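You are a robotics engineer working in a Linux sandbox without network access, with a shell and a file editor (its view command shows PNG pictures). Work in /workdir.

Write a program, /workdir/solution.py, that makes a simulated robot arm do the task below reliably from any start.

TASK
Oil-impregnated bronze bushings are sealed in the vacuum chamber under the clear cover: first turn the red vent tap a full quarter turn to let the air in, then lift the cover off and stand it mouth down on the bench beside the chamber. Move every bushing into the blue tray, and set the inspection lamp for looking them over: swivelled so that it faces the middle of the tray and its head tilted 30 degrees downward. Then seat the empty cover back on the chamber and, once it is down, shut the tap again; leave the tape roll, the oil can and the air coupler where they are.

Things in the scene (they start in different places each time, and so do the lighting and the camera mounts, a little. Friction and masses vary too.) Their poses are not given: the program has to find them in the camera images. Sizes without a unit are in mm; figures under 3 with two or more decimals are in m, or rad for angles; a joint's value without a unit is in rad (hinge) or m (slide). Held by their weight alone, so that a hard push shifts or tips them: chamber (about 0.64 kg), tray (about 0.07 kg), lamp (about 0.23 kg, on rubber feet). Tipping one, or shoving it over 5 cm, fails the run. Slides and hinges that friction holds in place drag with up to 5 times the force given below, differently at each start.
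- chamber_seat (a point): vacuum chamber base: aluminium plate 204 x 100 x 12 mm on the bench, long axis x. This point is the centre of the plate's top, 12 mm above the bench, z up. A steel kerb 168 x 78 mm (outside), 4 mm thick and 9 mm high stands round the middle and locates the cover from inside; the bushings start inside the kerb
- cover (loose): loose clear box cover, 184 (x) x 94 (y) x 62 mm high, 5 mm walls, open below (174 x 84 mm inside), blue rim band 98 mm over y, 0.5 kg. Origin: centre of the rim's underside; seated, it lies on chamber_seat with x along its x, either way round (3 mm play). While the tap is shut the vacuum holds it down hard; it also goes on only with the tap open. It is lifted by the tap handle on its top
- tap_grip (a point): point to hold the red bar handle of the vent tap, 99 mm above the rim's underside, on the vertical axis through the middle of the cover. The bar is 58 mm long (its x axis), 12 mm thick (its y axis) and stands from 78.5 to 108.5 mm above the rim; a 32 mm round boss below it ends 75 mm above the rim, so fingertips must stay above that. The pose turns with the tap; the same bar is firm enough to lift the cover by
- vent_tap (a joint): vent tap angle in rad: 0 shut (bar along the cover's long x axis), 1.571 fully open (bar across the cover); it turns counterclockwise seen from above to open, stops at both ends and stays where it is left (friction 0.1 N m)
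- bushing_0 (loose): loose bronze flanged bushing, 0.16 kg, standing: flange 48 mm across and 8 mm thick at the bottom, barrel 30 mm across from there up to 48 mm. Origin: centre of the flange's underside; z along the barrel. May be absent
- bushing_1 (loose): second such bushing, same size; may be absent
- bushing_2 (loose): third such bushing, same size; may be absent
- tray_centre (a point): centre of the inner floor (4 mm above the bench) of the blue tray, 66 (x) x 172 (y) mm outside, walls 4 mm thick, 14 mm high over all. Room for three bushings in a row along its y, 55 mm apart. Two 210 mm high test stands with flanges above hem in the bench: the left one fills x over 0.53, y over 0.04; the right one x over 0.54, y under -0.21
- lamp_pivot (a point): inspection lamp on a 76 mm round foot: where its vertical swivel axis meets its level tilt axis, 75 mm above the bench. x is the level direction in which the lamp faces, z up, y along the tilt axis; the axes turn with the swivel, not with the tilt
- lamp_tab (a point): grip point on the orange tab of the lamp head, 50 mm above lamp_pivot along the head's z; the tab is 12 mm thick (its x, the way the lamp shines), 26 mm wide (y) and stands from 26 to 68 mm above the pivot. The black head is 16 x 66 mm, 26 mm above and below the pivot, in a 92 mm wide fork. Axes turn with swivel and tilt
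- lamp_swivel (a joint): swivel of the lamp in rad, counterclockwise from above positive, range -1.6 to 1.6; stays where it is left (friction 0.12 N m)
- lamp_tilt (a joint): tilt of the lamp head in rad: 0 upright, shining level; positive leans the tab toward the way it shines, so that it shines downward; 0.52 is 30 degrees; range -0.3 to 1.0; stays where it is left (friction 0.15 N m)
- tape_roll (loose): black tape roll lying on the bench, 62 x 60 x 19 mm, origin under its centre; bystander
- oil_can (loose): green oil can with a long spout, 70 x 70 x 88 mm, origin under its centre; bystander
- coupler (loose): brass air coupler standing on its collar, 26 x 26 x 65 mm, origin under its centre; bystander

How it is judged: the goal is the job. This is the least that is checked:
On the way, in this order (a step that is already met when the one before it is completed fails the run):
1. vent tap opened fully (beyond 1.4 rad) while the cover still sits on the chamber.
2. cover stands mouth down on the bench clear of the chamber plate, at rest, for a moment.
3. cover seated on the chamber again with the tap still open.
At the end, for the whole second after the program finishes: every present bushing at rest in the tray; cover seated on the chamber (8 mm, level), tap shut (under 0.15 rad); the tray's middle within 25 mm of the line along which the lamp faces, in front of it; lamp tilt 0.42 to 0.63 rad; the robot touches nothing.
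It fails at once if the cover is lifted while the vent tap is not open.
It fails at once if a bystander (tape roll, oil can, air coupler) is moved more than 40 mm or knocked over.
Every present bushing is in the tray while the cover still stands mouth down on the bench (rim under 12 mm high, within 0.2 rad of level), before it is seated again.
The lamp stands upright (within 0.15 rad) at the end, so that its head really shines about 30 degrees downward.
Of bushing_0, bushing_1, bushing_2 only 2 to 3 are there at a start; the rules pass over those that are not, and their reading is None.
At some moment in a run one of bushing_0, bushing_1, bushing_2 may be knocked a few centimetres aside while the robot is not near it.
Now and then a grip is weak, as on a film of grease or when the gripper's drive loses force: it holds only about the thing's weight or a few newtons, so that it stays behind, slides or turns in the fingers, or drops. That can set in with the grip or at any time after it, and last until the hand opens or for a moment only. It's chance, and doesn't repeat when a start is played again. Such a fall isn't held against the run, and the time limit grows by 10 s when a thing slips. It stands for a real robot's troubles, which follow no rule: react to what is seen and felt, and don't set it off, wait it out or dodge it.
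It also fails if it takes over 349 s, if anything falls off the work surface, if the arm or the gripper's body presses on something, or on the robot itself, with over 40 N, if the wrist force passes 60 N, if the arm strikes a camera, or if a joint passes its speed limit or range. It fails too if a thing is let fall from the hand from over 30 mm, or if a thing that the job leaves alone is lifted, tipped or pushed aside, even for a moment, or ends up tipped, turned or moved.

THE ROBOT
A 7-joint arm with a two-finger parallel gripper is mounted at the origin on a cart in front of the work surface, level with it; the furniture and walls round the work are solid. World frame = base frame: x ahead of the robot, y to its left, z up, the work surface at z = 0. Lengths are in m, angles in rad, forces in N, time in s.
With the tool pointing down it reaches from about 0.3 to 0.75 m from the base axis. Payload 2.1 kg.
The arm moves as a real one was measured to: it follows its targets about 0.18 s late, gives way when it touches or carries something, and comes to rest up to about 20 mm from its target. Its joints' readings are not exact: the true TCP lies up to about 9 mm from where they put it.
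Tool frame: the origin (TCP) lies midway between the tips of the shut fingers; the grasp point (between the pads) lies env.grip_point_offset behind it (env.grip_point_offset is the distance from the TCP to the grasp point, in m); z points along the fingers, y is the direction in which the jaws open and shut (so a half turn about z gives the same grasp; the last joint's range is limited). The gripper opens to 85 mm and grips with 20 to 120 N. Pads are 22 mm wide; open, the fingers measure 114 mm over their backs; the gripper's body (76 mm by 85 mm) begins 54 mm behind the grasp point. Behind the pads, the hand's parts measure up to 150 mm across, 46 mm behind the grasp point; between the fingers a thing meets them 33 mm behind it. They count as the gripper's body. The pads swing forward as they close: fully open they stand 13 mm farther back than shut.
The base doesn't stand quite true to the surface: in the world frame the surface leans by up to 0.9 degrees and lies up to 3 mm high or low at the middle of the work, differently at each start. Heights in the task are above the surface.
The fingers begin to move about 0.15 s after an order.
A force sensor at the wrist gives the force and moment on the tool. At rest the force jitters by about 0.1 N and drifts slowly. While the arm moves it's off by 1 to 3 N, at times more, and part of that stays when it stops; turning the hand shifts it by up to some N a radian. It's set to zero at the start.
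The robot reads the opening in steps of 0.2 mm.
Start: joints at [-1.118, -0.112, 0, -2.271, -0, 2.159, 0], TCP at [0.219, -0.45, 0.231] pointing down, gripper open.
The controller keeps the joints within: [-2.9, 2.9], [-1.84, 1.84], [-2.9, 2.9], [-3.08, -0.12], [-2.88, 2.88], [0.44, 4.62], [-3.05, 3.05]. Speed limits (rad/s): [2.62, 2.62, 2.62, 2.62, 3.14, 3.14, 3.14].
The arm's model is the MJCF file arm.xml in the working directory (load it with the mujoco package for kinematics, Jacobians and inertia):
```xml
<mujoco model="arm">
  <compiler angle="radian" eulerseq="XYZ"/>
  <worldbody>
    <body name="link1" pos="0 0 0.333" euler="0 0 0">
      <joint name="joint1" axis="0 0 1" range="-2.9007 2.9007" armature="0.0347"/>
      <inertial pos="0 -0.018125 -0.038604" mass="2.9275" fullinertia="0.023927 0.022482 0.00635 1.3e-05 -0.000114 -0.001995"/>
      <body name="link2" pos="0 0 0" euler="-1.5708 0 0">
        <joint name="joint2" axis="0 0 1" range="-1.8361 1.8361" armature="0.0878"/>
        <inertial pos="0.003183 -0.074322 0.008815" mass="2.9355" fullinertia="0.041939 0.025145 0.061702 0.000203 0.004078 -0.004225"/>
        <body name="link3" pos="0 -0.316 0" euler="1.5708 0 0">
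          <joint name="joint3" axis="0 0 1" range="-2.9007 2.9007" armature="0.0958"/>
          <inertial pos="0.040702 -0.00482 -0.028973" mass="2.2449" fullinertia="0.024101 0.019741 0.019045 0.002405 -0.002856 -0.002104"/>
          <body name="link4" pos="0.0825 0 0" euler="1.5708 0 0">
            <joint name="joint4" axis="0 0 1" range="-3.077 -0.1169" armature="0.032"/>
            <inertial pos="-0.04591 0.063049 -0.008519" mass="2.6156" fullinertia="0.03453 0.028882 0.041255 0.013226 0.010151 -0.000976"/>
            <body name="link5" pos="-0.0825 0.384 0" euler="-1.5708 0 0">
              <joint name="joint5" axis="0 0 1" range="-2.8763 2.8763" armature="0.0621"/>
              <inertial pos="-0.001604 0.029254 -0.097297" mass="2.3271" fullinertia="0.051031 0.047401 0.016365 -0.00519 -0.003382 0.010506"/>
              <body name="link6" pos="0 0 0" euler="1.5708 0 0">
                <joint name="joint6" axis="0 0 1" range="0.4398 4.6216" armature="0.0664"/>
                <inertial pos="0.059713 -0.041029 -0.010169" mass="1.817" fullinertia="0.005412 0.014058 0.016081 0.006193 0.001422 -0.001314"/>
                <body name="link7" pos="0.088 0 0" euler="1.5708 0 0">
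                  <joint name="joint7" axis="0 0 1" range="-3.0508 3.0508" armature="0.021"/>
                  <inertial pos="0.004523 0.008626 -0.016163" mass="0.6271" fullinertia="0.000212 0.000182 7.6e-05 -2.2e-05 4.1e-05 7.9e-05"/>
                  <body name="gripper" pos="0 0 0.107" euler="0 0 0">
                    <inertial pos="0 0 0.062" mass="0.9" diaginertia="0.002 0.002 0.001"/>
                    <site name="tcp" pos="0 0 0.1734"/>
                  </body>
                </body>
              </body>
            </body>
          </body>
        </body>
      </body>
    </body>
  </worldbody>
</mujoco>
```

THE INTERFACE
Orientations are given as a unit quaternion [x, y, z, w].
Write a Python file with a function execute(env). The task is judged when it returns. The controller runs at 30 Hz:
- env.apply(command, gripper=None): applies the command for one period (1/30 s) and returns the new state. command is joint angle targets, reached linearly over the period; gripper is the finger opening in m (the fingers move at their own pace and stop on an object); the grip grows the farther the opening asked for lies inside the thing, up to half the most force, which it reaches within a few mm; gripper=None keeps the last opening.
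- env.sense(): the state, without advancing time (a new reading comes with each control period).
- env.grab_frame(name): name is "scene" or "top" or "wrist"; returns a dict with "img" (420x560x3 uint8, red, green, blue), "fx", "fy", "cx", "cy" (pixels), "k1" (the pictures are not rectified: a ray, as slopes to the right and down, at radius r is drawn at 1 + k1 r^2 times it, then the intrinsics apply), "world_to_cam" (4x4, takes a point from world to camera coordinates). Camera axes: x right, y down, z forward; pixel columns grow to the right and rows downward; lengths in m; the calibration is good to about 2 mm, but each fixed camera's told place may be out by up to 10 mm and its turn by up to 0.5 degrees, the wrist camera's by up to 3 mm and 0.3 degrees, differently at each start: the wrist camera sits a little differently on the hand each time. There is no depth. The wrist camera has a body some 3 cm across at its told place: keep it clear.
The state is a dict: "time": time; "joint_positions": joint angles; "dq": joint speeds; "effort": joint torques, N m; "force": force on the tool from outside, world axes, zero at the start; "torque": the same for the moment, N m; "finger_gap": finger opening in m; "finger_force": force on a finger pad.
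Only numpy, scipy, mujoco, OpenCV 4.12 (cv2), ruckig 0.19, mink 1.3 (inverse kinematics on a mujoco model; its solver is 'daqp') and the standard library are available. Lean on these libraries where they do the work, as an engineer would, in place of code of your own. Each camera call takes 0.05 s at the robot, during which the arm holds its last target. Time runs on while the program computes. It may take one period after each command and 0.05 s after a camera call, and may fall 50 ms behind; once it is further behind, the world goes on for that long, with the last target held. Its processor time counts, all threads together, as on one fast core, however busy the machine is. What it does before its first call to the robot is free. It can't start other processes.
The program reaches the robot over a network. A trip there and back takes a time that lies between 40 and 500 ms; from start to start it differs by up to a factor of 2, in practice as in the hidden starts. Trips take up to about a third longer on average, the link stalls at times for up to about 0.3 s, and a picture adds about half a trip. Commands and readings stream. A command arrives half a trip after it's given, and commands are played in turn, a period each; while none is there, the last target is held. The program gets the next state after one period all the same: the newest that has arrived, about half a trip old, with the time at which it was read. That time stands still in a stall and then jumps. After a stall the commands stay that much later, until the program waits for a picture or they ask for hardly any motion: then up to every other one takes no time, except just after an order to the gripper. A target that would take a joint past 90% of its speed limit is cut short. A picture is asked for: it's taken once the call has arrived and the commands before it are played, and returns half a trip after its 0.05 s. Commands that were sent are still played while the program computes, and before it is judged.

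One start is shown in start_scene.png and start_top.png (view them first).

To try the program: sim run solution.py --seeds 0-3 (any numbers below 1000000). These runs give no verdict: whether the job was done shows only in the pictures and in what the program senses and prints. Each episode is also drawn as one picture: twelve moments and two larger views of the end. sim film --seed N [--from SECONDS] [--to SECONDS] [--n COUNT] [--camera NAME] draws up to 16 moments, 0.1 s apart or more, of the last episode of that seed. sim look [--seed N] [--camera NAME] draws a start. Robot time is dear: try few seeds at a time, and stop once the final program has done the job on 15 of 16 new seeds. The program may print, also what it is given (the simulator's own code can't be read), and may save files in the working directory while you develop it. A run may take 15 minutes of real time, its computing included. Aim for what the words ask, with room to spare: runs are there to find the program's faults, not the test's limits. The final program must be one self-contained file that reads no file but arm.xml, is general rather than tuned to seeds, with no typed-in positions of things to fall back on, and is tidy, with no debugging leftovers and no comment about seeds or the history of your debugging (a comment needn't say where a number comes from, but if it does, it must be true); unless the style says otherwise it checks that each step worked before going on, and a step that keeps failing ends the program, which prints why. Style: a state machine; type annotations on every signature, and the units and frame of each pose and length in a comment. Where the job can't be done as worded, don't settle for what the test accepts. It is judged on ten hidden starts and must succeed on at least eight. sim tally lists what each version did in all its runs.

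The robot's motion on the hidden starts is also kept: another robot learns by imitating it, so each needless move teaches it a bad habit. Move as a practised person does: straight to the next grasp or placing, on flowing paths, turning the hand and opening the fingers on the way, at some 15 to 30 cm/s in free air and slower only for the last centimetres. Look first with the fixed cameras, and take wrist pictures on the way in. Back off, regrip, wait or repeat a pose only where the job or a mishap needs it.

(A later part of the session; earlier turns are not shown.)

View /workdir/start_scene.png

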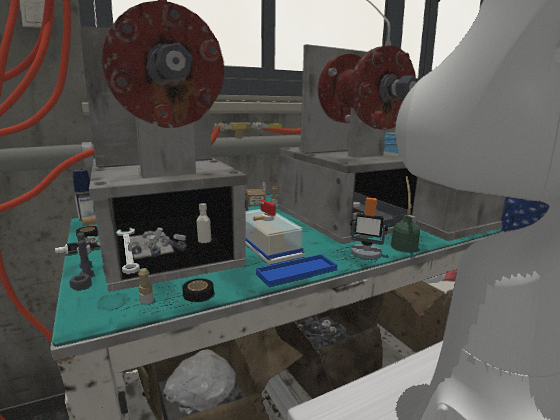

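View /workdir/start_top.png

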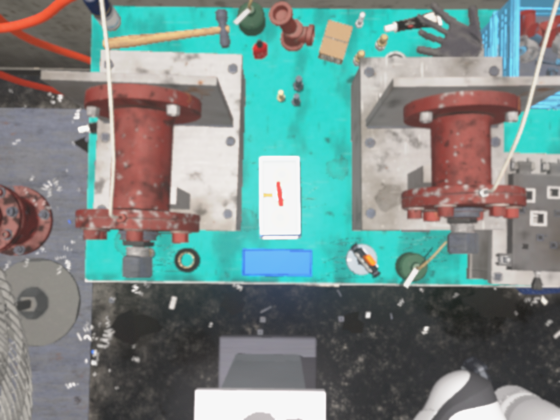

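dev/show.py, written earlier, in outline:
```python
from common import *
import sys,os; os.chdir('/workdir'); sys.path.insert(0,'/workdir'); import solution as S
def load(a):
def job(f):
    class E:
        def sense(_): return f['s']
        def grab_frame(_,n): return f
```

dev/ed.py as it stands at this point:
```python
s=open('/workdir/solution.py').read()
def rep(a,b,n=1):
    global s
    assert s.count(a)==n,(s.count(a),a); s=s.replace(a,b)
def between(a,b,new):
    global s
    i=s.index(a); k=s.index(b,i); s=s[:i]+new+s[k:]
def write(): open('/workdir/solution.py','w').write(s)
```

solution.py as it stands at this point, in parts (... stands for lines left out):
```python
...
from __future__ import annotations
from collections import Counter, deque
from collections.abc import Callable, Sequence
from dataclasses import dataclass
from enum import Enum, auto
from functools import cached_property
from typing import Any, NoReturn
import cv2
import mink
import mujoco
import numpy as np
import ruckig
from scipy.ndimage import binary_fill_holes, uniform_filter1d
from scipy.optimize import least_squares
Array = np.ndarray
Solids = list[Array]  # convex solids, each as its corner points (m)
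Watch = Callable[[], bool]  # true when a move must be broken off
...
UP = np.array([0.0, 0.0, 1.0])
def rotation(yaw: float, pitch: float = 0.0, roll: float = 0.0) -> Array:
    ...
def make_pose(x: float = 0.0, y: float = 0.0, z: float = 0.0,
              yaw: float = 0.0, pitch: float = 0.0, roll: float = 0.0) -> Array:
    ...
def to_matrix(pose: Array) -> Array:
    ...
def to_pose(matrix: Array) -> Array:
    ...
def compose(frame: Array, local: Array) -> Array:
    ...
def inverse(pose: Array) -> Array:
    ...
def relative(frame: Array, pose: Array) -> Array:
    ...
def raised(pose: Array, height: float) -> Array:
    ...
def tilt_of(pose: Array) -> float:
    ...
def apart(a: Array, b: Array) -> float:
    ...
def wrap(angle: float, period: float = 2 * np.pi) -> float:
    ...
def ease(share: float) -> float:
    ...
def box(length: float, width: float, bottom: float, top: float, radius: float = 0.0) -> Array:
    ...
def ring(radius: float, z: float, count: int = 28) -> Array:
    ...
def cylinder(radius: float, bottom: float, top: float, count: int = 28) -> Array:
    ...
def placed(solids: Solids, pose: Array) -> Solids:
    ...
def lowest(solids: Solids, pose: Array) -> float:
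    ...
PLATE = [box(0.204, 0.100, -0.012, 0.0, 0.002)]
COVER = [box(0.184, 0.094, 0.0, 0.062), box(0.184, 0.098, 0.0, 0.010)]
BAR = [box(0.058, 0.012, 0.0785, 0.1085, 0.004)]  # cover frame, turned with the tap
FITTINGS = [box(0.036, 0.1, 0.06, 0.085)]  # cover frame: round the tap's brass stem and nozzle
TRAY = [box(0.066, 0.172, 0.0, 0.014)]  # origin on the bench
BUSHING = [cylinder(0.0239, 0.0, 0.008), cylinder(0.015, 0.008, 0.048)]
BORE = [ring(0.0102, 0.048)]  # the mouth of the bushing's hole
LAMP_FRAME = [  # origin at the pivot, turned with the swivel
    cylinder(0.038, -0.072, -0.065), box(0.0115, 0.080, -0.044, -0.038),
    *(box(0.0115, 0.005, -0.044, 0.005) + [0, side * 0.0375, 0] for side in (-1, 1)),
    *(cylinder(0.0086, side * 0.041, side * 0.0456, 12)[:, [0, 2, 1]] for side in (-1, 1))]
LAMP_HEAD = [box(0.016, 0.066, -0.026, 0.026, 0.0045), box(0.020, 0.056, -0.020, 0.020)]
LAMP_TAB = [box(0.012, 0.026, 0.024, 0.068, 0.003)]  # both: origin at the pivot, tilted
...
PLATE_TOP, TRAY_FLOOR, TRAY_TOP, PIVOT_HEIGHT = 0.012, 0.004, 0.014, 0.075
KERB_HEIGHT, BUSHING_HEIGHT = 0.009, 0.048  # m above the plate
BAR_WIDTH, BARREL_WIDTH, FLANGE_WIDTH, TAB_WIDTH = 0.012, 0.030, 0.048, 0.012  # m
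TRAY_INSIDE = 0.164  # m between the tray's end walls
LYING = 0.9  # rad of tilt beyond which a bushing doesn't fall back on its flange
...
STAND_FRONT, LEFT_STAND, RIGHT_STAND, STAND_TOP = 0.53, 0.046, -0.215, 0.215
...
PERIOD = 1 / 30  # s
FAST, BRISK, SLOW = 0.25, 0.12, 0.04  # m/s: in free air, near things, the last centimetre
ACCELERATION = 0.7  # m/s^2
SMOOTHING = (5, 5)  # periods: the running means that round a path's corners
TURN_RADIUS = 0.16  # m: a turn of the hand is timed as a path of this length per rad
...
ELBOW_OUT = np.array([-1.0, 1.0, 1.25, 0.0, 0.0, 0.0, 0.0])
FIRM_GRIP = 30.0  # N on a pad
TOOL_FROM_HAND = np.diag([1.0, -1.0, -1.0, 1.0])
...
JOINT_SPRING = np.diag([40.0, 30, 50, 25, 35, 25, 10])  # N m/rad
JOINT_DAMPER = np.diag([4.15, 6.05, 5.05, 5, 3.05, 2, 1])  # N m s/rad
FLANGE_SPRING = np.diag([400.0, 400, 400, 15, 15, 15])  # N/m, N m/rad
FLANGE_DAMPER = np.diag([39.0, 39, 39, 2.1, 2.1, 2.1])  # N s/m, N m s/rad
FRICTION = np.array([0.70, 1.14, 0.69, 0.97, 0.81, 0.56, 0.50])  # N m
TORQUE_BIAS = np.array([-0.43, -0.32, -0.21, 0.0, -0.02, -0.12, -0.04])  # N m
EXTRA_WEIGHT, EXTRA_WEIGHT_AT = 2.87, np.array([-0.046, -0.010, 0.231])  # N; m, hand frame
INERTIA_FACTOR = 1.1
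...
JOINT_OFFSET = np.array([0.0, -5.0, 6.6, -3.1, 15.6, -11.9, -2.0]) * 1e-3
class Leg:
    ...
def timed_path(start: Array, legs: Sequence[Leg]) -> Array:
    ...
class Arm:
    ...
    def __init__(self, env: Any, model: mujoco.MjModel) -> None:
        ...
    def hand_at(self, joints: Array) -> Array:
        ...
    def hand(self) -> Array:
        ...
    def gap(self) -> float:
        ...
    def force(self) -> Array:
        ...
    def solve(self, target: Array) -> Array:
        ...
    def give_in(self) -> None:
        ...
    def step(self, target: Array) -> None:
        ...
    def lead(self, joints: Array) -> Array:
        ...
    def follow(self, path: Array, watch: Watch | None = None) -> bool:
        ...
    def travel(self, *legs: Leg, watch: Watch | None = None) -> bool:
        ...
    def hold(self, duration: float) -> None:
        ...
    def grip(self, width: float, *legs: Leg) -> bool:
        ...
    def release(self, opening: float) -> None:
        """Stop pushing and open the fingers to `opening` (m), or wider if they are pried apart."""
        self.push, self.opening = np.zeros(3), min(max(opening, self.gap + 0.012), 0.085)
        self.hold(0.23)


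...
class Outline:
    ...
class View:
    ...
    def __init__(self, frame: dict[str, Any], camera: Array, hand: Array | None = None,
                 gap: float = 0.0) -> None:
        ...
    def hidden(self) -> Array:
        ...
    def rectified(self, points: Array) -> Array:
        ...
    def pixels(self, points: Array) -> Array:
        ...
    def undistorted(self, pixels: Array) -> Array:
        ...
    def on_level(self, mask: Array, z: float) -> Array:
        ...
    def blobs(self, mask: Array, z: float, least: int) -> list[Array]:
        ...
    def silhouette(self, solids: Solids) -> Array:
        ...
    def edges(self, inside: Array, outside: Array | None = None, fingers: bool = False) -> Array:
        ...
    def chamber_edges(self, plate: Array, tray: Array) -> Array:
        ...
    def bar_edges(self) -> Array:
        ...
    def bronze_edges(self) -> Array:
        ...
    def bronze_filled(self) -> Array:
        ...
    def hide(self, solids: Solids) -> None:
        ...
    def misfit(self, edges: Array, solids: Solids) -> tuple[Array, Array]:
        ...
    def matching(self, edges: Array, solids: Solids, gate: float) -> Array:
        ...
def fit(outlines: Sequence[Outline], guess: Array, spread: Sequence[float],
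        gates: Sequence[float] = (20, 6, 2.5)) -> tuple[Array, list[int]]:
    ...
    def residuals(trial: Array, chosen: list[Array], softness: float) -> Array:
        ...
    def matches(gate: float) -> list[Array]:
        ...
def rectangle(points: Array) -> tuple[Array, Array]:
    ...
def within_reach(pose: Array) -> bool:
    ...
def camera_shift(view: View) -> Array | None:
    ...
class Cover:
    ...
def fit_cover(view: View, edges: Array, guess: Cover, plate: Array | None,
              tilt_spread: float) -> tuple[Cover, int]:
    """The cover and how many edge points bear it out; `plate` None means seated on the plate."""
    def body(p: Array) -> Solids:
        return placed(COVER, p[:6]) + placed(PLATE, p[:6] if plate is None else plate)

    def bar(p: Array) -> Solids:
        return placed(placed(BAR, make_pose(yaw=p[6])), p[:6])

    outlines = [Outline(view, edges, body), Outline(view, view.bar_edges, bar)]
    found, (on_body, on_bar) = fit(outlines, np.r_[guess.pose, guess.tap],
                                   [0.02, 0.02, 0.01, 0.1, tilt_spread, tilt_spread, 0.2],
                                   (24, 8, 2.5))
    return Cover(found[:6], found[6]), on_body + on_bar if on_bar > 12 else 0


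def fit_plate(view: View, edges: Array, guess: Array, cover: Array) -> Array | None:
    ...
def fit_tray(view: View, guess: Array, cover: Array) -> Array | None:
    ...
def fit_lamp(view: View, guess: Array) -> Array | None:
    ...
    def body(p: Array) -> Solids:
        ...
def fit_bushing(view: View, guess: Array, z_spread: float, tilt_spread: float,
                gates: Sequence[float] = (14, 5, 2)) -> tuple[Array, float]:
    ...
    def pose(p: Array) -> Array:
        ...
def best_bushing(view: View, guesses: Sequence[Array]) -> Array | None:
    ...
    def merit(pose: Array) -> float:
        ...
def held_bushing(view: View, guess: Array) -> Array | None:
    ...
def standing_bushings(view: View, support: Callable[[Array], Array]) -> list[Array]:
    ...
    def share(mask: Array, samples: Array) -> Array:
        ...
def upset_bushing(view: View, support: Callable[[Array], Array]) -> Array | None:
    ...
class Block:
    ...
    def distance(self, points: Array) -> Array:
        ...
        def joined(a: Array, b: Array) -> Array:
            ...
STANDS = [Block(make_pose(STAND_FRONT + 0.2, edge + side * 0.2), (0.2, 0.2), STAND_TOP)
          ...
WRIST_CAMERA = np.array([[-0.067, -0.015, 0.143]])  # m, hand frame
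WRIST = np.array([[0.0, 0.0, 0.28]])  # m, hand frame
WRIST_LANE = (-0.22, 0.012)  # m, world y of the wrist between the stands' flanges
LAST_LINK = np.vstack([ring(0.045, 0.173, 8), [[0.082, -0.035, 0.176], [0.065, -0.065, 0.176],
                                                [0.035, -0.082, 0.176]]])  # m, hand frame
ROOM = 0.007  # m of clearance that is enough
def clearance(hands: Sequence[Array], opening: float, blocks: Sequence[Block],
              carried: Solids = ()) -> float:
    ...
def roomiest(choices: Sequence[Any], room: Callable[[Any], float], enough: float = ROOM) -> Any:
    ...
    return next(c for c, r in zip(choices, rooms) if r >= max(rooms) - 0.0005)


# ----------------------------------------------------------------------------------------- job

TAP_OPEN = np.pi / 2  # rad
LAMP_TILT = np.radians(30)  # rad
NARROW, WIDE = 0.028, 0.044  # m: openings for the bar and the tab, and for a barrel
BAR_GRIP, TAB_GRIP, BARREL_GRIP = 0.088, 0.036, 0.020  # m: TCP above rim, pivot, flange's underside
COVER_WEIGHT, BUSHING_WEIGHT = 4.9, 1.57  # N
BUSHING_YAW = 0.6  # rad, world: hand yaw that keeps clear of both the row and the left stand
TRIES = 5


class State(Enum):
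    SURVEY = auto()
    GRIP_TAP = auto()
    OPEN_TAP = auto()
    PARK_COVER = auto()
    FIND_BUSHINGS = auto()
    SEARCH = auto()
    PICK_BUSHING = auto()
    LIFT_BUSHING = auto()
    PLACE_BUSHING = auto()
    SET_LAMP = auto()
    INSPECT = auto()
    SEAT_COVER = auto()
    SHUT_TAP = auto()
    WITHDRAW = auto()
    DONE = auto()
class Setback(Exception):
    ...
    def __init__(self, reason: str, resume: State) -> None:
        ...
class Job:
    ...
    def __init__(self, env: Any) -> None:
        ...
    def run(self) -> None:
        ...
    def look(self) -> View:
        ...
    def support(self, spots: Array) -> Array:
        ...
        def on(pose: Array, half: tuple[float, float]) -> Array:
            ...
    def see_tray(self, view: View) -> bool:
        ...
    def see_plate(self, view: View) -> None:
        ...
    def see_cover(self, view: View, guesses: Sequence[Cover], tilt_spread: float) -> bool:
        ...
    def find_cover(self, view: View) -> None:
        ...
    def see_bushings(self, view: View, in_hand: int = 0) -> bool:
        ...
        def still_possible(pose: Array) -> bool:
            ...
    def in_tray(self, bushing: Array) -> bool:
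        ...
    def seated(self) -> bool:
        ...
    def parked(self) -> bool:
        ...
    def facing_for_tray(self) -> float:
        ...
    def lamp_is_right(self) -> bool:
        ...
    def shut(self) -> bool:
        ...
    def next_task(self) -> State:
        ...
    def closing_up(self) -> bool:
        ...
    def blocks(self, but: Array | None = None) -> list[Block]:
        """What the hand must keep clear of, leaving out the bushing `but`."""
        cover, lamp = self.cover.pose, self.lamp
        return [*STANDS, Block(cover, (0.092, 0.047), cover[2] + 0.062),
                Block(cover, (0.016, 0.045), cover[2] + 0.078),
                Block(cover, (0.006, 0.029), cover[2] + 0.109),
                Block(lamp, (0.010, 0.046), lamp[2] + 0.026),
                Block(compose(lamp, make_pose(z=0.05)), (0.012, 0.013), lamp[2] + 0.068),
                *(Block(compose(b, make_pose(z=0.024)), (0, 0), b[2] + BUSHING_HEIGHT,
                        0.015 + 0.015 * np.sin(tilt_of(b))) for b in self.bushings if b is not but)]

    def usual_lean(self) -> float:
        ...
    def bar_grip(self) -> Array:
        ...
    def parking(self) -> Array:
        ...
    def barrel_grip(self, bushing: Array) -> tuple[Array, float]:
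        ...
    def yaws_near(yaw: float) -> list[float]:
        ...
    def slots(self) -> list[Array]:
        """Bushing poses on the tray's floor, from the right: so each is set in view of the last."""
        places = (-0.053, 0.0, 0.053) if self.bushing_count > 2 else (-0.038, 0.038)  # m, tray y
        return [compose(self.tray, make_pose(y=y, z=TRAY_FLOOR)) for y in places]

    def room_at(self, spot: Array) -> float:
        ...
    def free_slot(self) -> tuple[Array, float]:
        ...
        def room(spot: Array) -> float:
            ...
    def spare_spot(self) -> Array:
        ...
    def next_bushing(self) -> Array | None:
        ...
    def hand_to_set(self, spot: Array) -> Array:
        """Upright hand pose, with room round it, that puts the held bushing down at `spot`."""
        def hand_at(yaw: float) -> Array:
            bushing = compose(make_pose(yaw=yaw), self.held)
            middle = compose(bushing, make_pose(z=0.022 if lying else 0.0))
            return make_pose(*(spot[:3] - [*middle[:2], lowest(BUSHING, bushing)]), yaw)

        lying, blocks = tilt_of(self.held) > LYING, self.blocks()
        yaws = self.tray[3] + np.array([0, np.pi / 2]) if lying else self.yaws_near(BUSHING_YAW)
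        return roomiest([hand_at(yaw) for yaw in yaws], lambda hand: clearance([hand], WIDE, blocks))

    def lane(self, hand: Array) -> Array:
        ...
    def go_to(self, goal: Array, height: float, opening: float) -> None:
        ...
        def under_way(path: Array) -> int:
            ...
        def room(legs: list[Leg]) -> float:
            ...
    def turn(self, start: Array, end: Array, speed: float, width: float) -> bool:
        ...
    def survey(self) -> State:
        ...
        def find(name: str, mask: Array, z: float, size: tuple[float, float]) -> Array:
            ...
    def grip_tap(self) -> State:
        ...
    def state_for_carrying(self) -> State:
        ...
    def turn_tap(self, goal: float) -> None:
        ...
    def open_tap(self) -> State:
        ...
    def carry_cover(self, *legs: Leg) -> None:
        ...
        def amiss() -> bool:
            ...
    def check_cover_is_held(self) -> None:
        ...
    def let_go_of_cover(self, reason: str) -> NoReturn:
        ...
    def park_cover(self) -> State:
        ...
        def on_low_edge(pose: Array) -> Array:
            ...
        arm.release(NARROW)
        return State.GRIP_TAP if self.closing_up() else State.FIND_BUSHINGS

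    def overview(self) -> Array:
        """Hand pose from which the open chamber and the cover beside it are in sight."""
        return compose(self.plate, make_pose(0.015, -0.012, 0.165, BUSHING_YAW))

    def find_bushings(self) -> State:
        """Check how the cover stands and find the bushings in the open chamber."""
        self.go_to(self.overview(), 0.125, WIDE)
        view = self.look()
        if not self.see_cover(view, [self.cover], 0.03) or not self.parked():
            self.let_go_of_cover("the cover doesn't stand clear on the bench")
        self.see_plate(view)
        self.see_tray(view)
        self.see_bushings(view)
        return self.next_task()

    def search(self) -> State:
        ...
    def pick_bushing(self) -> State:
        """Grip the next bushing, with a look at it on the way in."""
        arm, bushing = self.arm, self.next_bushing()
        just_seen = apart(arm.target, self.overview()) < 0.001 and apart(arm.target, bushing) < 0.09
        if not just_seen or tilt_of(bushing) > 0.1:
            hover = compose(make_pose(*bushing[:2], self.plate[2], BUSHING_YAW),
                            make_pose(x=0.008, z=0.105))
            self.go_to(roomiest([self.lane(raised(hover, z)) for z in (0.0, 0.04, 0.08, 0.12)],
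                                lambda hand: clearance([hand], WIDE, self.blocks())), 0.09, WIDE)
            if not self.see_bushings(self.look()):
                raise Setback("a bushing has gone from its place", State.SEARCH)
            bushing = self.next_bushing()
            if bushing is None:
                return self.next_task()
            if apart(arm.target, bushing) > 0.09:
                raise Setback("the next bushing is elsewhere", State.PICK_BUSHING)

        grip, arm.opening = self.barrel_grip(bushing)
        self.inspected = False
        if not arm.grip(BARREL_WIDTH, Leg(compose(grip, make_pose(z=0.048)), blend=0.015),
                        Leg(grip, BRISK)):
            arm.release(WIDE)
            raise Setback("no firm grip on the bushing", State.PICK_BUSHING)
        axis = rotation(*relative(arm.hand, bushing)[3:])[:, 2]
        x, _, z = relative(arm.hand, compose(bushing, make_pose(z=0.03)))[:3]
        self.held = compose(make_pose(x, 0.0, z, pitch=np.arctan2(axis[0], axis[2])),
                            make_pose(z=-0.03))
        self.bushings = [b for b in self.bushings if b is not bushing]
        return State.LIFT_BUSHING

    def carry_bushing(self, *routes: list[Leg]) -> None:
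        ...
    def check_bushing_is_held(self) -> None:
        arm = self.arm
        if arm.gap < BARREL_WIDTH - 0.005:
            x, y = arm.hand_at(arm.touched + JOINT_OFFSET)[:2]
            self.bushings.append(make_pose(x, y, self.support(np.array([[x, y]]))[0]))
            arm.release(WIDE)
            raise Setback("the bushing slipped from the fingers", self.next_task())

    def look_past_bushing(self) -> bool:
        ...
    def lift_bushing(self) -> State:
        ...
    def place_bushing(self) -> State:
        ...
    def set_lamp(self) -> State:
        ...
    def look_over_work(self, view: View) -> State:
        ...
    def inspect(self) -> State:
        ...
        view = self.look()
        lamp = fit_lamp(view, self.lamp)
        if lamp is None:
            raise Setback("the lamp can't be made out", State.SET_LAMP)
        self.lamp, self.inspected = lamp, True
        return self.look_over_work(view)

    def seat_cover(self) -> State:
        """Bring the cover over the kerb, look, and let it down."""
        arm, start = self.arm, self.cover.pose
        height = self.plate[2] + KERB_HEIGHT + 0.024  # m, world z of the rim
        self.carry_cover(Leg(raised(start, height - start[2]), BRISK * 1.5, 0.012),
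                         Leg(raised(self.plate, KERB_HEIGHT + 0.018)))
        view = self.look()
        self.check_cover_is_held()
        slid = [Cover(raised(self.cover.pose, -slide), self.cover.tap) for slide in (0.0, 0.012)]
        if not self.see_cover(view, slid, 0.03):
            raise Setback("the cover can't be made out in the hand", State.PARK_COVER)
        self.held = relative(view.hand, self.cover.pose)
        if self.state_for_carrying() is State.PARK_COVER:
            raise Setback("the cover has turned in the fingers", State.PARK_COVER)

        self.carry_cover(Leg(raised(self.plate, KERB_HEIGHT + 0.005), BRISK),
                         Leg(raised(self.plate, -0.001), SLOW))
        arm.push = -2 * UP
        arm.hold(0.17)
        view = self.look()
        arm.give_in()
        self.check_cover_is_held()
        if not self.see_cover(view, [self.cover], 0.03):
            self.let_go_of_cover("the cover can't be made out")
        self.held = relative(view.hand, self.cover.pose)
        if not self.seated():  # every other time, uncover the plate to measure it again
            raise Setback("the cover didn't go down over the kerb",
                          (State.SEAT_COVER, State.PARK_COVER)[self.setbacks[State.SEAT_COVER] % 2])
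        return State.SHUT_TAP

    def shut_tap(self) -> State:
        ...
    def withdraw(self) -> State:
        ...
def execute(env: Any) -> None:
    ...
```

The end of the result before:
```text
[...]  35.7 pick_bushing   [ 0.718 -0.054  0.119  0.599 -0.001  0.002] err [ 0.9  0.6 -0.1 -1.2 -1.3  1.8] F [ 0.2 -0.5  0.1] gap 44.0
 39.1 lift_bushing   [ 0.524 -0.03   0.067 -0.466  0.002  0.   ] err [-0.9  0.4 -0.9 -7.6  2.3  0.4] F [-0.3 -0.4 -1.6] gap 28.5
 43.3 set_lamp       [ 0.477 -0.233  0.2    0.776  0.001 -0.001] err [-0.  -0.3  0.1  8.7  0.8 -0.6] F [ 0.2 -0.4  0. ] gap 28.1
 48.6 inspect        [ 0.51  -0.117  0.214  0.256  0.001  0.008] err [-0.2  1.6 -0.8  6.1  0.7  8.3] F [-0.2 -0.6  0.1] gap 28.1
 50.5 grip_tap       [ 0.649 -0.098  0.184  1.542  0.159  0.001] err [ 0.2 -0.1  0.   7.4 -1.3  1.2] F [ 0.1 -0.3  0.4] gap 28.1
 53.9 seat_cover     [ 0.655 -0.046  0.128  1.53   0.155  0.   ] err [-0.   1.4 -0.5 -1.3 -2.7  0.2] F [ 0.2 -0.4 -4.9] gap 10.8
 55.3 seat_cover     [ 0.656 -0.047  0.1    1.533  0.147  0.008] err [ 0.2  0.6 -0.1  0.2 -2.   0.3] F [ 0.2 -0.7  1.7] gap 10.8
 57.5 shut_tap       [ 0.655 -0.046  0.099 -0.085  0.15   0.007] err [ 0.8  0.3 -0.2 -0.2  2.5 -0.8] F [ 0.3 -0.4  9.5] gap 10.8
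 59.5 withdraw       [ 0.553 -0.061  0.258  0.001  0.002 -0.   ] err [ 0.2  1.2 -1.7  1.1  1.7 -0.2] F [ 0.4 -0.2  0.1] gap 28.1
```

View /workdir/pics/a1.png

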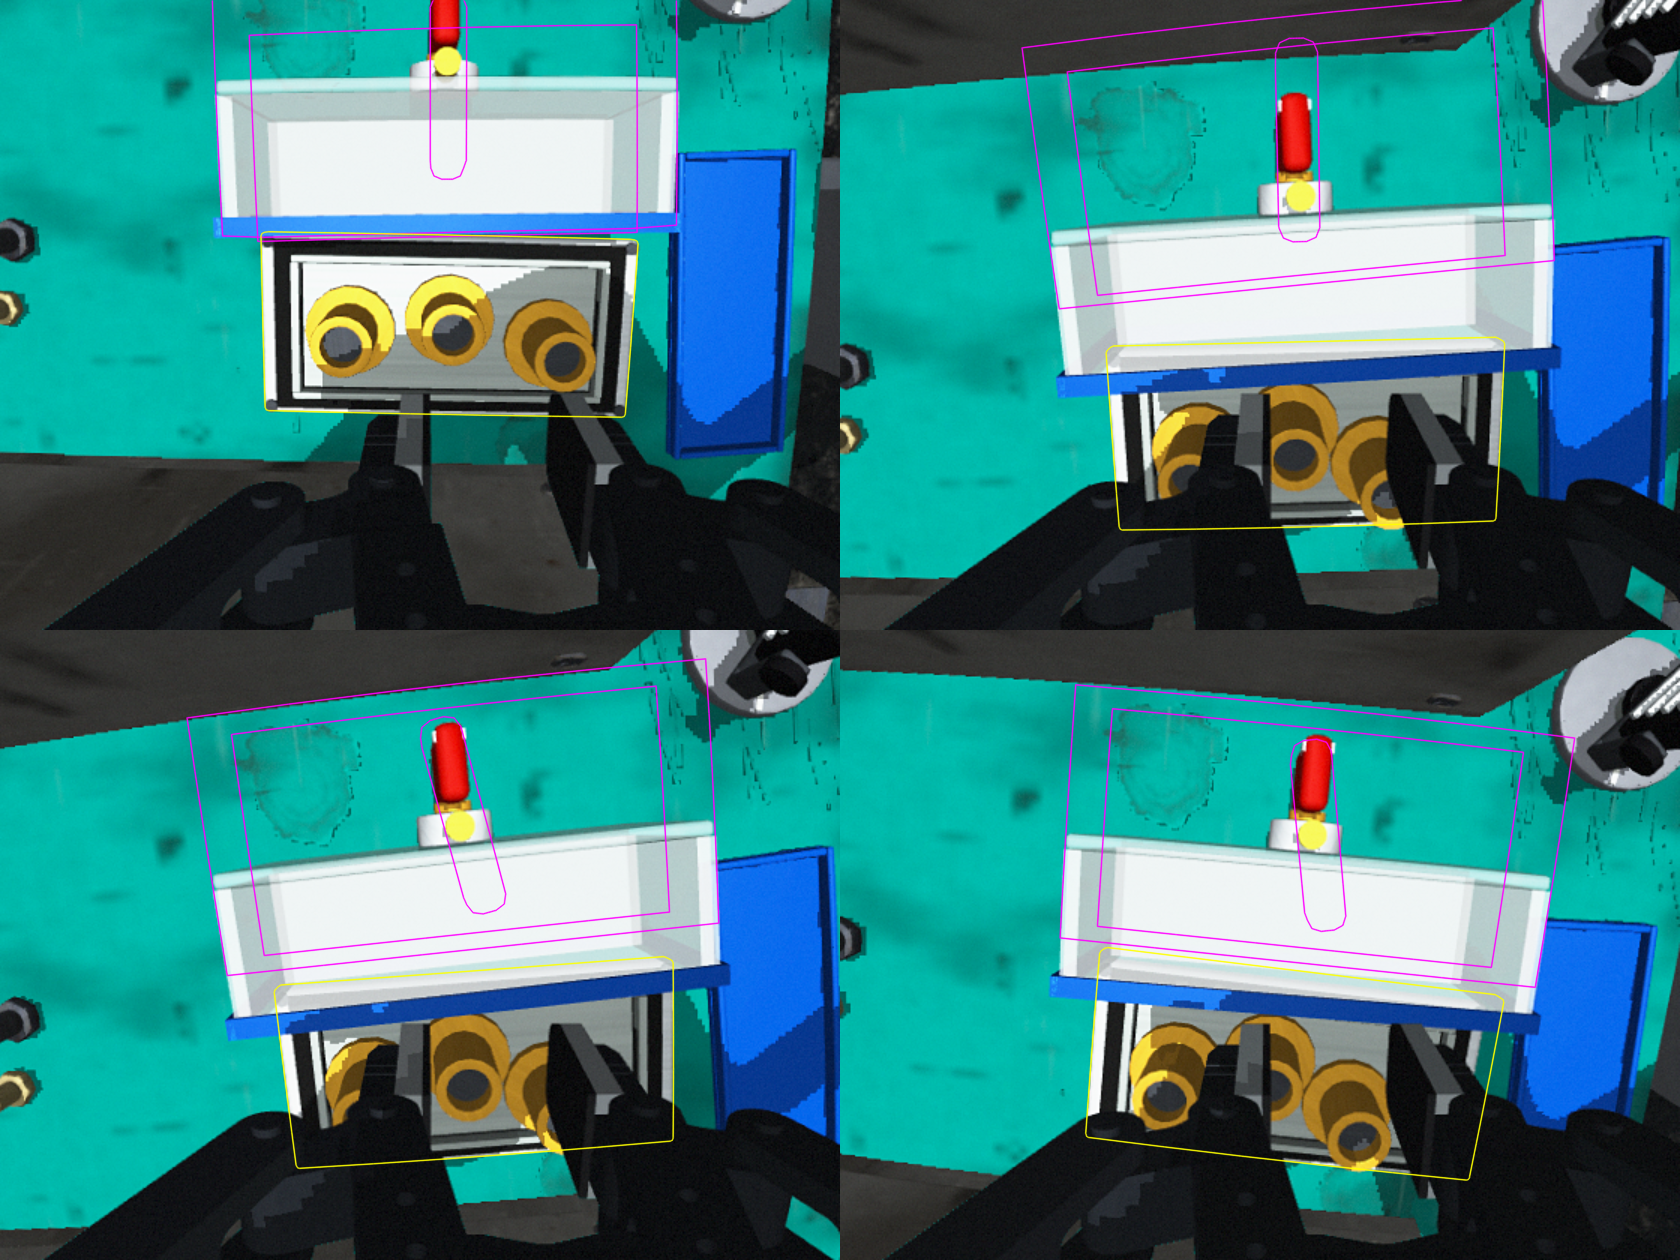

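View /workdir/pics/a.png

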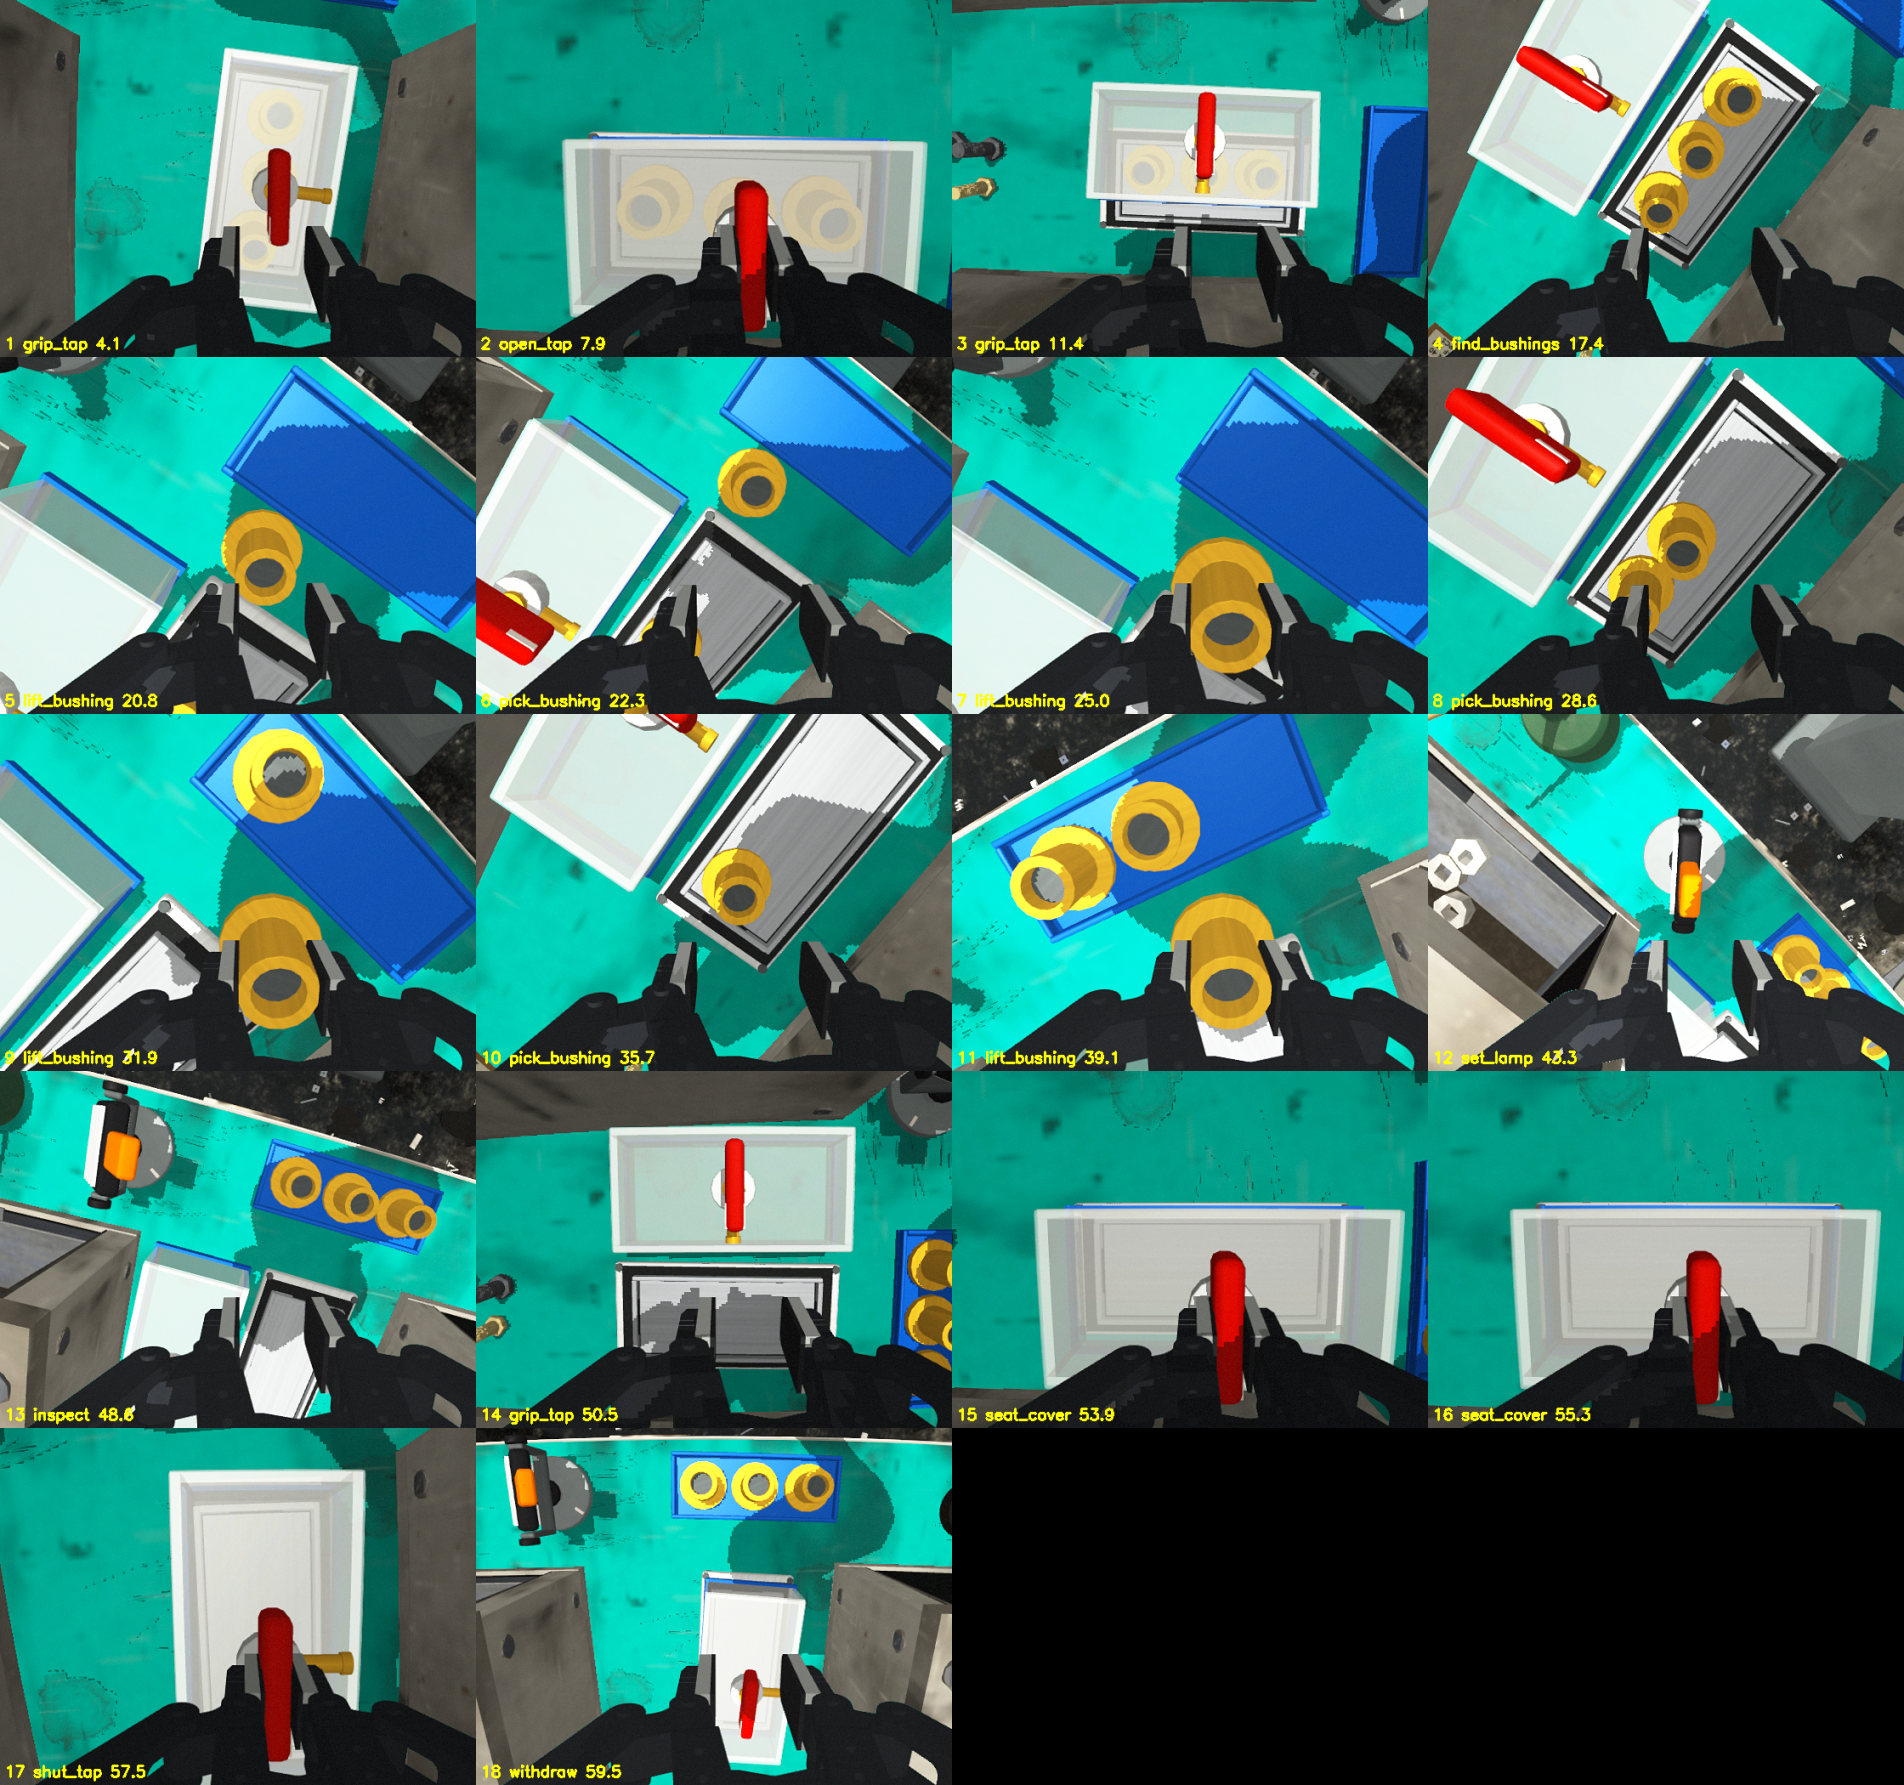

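```bash
cd /workdir/dev; cat > w9.py <<'E'
from show import *
L=load('2757403'); f=L['pics'][11]; j=job(f); np.set_printoptions(precision=0,linewidth=200)
yaws=np.arange(-.8,2.0,.2); print(' '*16,yaws*10)
for tx in(.455,.465,.478):
  for ty in(-.02,-.035,-.06):
    j.tray=S.make_pose(tx,ty,0,0); j.bushings=[S.compose(j.tray,S.make_pose(y=y,z=.004)) for y in(-.053,0)]
    hs=[S.make_pose(tx,ty+.053,.024,y) for y in yaws]
    print(tx,ty,'stand',np.array([S.clearance([h],.044,S.STANDS) for h in hs])*1e3)
print('neigh',np.array([S.clearance([h],.044,j.blocks()[-2:]) for h in hs])*1e3)
print('neigh',np.array([S.clearance([h],.038,j.blocks()[-2:]) for h in hs])*1e3)
print([ (s[1]['know']['tray'][:2]*1e3) for s in [(0,pickle.load(open(fn,'rb'))['pics'][3]) for fn in sorted(glob.glob('/workdir/data/run_*'))[2:]]])
E
python w9.py; grep -n "def clearance" -A22 ../solution.py
```

```text
                 [-8. -6. -4. -2. -0.  2.  4.  6.  8. 10. 12. 14. 16. 18.]
0.455 -0.02 stand [18. 26. 32. 37. 33. 31. 13. -4. -7. -7. -9. -8. -6.  3.]
0.455 -0.035 stand [18. 26. 33. 37. 41. 36. 28. 11. -6.  1. -9. -0. -6.  3.]
0.455 -0.06 stand [24. 27. 37. 44. 47. 52. 49. 36. 19.  3. 13. -0. 12.  3.]
0.465 -0.02 stand [  8.  16.  22.  27.  24.  21.  13.  -4. -15.  -9. -15. -10. -15.  -7.]
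0.465 -0.035 stand [  8.  16.  23.  27.  33.  28.  26.  11.  -6.  -9.  -9. -10.  -9.  -7.]
0.465 -0.06 stand [17. 17. 27. 37. 38. 42. 43. 36. 19.  3.  3. -0.  2.  0.]
0.478 -0.02 stand [ -5.   3.   9.  14.  15.   9.  11.  -4. -15. -15. -15. -15. -15. -15.]
0.478 -0.035 stand [ -5.   3.  12.  14.  20.  21.  15.  11.  -6. -15. -10. -15. -11. -15.]
0.478 -0.06 stand [  7.   6.  14.  26.  27.  30.  37.  31.  19.   3. -10.  -0. -11.   0.]
neigh [ 9.  2. -3. -2. -1. -2. -3.  2.  9. 17. 23. 28. 32. 27.]
neigh [ 9.  3. -1.  1.  2.  1. -1.  3.  9. 16. 23. 27. 30. 26.]
[array([474., -44.]), array([461., -80.]), array([456., -22.]), array([457., -76.]), array([467., -87.]), array([465., -84.]), array([462., -66.]), array([461., -92.]), array([461., -61.]), array([467., -35.]), array([467., -35.]), array([463., -34.]), array([465., -63.]), array([469., -39.]), array([463., -34.])]
738:def clearance(hands: Sequence[Array], opening: float, blocks: Sequence[Block],
739-              carried: Solids = ()) -> float:
740-    """Least distance (m) from the blocks of the hand, at any of its poses, and what it carries.
741-
742-    `carried` is given in the hand frame.
743-    """
744-    inner, knuckle = opening / 2, 0.061 + 0.14 * opening
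745-    profile = [(0.011, inner, 0.0), (0.011, inner + 0.008, 0.0), (0.014, inner + 0.017, 0.02),
746-               (0.017, inner + 0.02, 0.045), (0.013, knuckle, 0.075), (0.013, knuckle, 0.095),
747-               (0.032, 0.035, 0.075)]  # m, hand frame: half thickness, half width, height
748-    gripper = np.array([[a * x, b * y, z] for x, y, z in profile
749-                        for a in (-1, 0, 1) for b in (-1, 1)])
750-    parts = [np.vstack([gripper, LAST_LINK, *carried]), WRIST_CAMERA, WRIST]
751-    points, cameras, wrists = (np.vstack(p) for p in zip(*(placed(parts, h) for h in hands)))
752-    lane = wrists[wrists[:, 0] > STAND_FRONT, 1]
753-    return min(*(b.distance(points).min() for b in blocks),
754-               *(b.distance(cameras).min() - 0.016 for b in blocks),
755-               *(lane - WRIST_LANE[0]), *(WRIST_LANE[1] - lane))
756-
757-
758-def roomiest(choices: Sequence[Any], room: Callable[[Any], float], enough: float = ROOM) -> Any:
759-    """The first choice whose `room` is `enough` (m), or else the first with about the most."""
760-    rooms = []
```

```bash
cd /workdir/dev; cat > edit12.py <<'E'
from ed import *
rep('''on the tray's floor, from the right: so each is set in view of the last."""
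        places = (-0.053, 0.0, 0.053) if self.bushing_count > 2 else (-0.038, 0.038)''','''on the tray's floor in the order of filling, the ends first."""
        places = (0.053, -0.053, 0.0) if self.bushing_count > 2 else (0.038, -0.038)''')
rep('''        """What the hand must keep clear of, leaving out the bushing `but`."""
''','''        """What the hand must keep clear of, leaving out the bushing `but`.

        The barrels are drawn a little thin: the hand may pass closer to them than to the rest.
        """
''')
rep("0.015 + 0.015 * np.sin(tilt_of(b))","0.012 + 0.015 * np.sin(tilt_of(b))")
rep('''NARROW, WIDE = 0.028, 0.044  # m: openings for the bar and the tab, and for a barrel
''','''NARROW, WIDE = 0.028, 0.044  # m: openings for the bar and the tab, and for a barrel
LOOSE = 0.039  # m: opening that lets a barrel go
''')
rep('''        return roomiest([hand_at(yaw) for yaw in yaws], lambda hand: clearance([hand], WIDE, blocks))
''','''        return roomiest([hand_at(yaw) for yaw in yaws], lambda h: clearance([h], LOOSE, blocks))
''')
rep('''        arm.release(WIDE)
        if room''','''        arm.release(LOOSE)
        if room''')
rep("self.gap + 0.012), 0.085","self.gap + 0.010), 0.085")
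rep('''    return Cover(found[:6], found[6]), on_body + on_bar if on_bar > 12 else 0
''','''    red = view.red[view.silhouette(bar(found)) & ~view.hidden]
    borne_out = on_bar > 12 and red.sum() > 0.7 * len(red)
    return Cover(found[:6], found[6]), on_body + on_bar if borne_out else 0
''')
write()
E
python edit12.py; cat > w10.py <<'E'
from show import *
for fn in sorted(glob.glob('/workdir/data/run_*'))[2:]:
    L=pickle.load(open(fn,'rb')); P=L['pics']; o=[]
    for n,f in enumerate(P):
        if f['st'] not in('grip_tap','open_tap','find_bushings','seat_cover','shut_tap','withdraw'): continue
        j=job(f); v=j.look(); nx=[e[3] for e in L['ev'] if e[1]>=f['i']]
        if f['st'] in('open_tap','shut_tap'): j.cover.tap=v.hand[3]-j.cover.pose[3]
        j.cover_moved=n>2
        if f['st']=='grip_tap':
            j.arm.release=lambda o:None
            try: j.find_cover(v)
            except S.Setback as e: o.append('X'); continue
        elif not j.see_cover(v,[j.cover],.03): o.append('x'); continue
        c=j.cover; r=v.red[v.silhouette(S.placed(S.placed(S.BAR,S.make_pose(yaw=c.tap)),c.pose))&~v.hidden]; o.append('%s %.2f'%(f['st'][:2],r.mean()))
    print(fn[-11:],*o)
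E
python w10.py; cd ..; sim run dev/wrap.py --seeds 13-15; cd dev; python rep.py 3
```

```text
0999062.pkl gr 0.90 op 0.98 fi 0.92 gr 0.90 se 0.98 se 0.97 sh 0.97 wi 0.90
1011711.pkl gr 0.91 op 0.97 fi 0.92 gr 0.91 se 0.98 se 0.98 sh 0.97 wi 0.92
1157891.pkl gr 0.91 op 0.97 fi 0.92 gr 0.92 se 0.97 se 0.97 sh 0.96 wi 0.91
1233769.pkl gr 0.91 op 0.96 fi 0.91 gr 0.91 se 0.98 se 0.97 sh 0.95 wi 0.90
1234181.pkl gr 0.92 op 0.98 fi 0.91 gr 0.89 se 0.97 se 0.96 sh 0.97 wi 0.93
1243027.pkl gr 0.92 op 0.95 fi 0.89 gr 0.89 se 0.95 se 0.94 sh 0.94 wi 0.91
1299147.pkl gr 0.90 op 0.97 fi 0.92 gr 0.89 se 0.97 se 0.97 sh 0.97 wi 0.90
1307957.pkl gr 0.92 op 0.97 fi 0.91 gr 0.89 se 0.98 se 0.98 sh 0.96 wi 0.91
1910198.pkl gr 0.90 op 0.98 fi 0.92 gr 0.91 se 0.97 se 0.97 sh 0.96 wi 0.89
1995618.pkl gr 0.75 op 0.91 gr 0.84 fi 0.81 gr 0.86 fi 0.81 gr 0.84 fi 0.81 gr 0.86 fi 0.81 gr 0.86 fi 0.81
2299838.pkl gr 0.75 op 0.92 gr 0.85 fi 0.79 gr 0.88 x gr 0.86 se 0.88 se 0.89 se 0.89 se 0.89 sh 0.79 x
2494162.pkl gr 0.90 op 0.98 gr 0.88
2523709.pkl gr 0.91 op 0.98 gr 0.89 gr 0.89 se 0.98 se 0.97 sh 0.97 wi 0.86
2687288.pkl gr 0.92 op 0.96 X X X X X
2757403.pkl gr 0.90 op 0.98 gr 0.88 fi 0.91 gr 0.92 se 0.98 se 0.97 sh 0.97 wi 0.88
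seed 13: ran (44.74 s, 0.44 s of it while the program computed)
  peaks (forces smoothed over 0.04 s; joint_speed as a share of its limit): {'wrist_N': 21.47, 'joint_speed': 0.65}
  printed:
    Done: 2 bushings in the tray, lamp set, chamber shut.
    data/run_1799222927713.pkl shift [-0.0011 -0.001  -0.0017]
seed 14: ran (55.72 s, 0.7 s of it while the program computed)
  peaks (forces smoothed over 0.04 s; joint_speed as a share of its limit): {'wrist_N': 21.18, 'joint_speed': 0.64}
  printed:
    19.6 s, PICK_BUSHING: a bushing has gone from its place
    Done: 3 bushings in the tray, lamp set, chamber shut.
    data/run_1799222940604.pkl shift [-0.0026 -0.0003  0.0001]
seed 15: ran (51.35 s, 0.63 s of it while the program computed)
  peaks (forces smoothed over 0.04 s; joint_speed as a share of its limit): {'wrist_N': 22.16, 'joint_speed': 0.65}
  printed:
    Done: 3 bushings in the tray, lamp set, chamber shut.
    data/run_1799222944619.pkl shift [-0.0007  0.0031 -0.0018]
seed 13 drawn, picture: /workdir/pics/film_47_13.png
seed 14 drawn, picture: /workdir/pics/film_47_14.png
seed 15 drawn, picture: /workdir/pics/film_47_15.png
3 run
1799222927713.pkl grip_t:9/4 open_t:11/3 park_c:8/4 find_b:3/3 pick_b:17/5 lift_b:3/4 place_:2/3 pick_b:5/3 lift_b:4/3 place_:4/3 set_la:23/4 inspec:2/3 grip_t:3/4 seat_c:8/4 shut_t:10/3 withdr:8/4
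   track rms [0.5 0.7 0.7 3.3 1.4 2.4] max [0.9 1.4 1.8 8.1 3.5 8. ]
   stand clr grip_t:10 open_t:12 park_c:9 find_b:9 pick_b:6 lift_b:8 place_:20 pick_b:15 lift_b:23 place_:50 set_la:24 inspec:33 grip_t:11 seat_c:12 shut_t:13 withdr:14
   bush [[-1.6, -38.6, 1.7, 0.03], [-0.6, 37.9, 2.1, 0.05]] cover [ -1.8   0.7  -0.6 -28.4  17.8  -0.8] tap 0.004
   lamp aim -0.003 tilt 0.521 moved [-0.6 -0.9  0.2] tray [[0.4671, -0.0586]] [ 0.4668 -0.0578] plate [ 0.6499 -0.0321  0.0119 -0.0243] [ 0.6497 -0.0333  0.0125 -0.0266]
1799222940604.pkl grip_t:4/4 open_t:9/2 park_c:8/4 find_b:3/3 pick_b:5/3 lift_b:3/4 place_:4/3 pick_b:3/2 search:3/2 pick_b:3/2 lift_b:4/3 place_:3/3 pick_b:5/3 lift_b:5/3 place_:4/2 set_la:22/4 inspec:3/2 grip_t:9/3 seat_c:9/4 shut_t:10/2 withdr:8/3
   track rms [0.6 0.7 0.7 3.3 1.1 2. ] max [1.2 1.3 1.9 7.5 3.  5.1]
   stand clr grip_t:17 open_t:16 park_c:12 find_b:10 pick_b:27 lift_b:19 place_:24 pick_b:25 search:24 pick_b:23 lift_b:24 place_:47 pick_b:25 lift_b:29 place_:58 set_la:19 inspec:33 grip_t:14 seat_c:14 shut_t:16 withdr:22
   bush [[-0.1, -54.1, 2.0, 0.05], [-0.4, 55.1, 1.3, 0.0], [-5.1, 6.3, 1.5, 0.01]] cover [  1.8   0.1  -1.5 -25.4  -0.3  -7.8] tap 0.010
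   lamp aim -0.012 tilt 0.520 moved [-1.2 -2.6 -0.3] tray [[0.4642, -0.0658]] [ 0.4616 -0.0645] plate [ 0.6485 -0.0428  0.0137  0.0351] [ 0.6496 -0.0427  0.0139  0.0367]
1799222944619.pkl grip_t:8/4 open_t:10/3 park_c:8/4 find_b:3/2 pick_b:3/4 lift_b:3/3 place_:4/3 pick_b:5/4 lift_b:3/3 place_:3/3 pick_b:6/2 lift_b:3/4 place_:2/2 set_la:22/4 inspec:4/3 grip_t:8/4 seat_c:7/5 shut_t:11/2 withdr:8/3
   track rms [0.6 0.7 0.7 3.4 1.3 1.7] max [0.9 1.4 2.4 7.8 2.5 4.4]
   stand clr grip_t:12 open_t:14 park_c:10 find_b:8 pick_b:14 lift_b:10 place_:10 pick_b:11 lift_b:16 place_:62 pick_b:20 lift_b:22 place_:34 set_la:12 inspec:29 grip_t:7 seat_c:7 shut_t:13 withdr:13
   bush [[-0.3, -57.1, 1.3, 0.01], [4.5, -8.5, 2.0, 0.01], [-1.5, 53.6, 1.5, 0.01]] cover [  2.5   0.5  -1.3 -23.7  -3.2   5.9] tap 0.006
   lamp aim 0.042 tilt 0.510 moved [-3.6 -3.2  2.9] tray [[0.464, -0.0354]] [ 0.4665 -0.0362] plate [ 0.6442 -0.0336  0.0098 -0.0463] [ 0.6441 -0.0327  0.0115 -0.0453]
```

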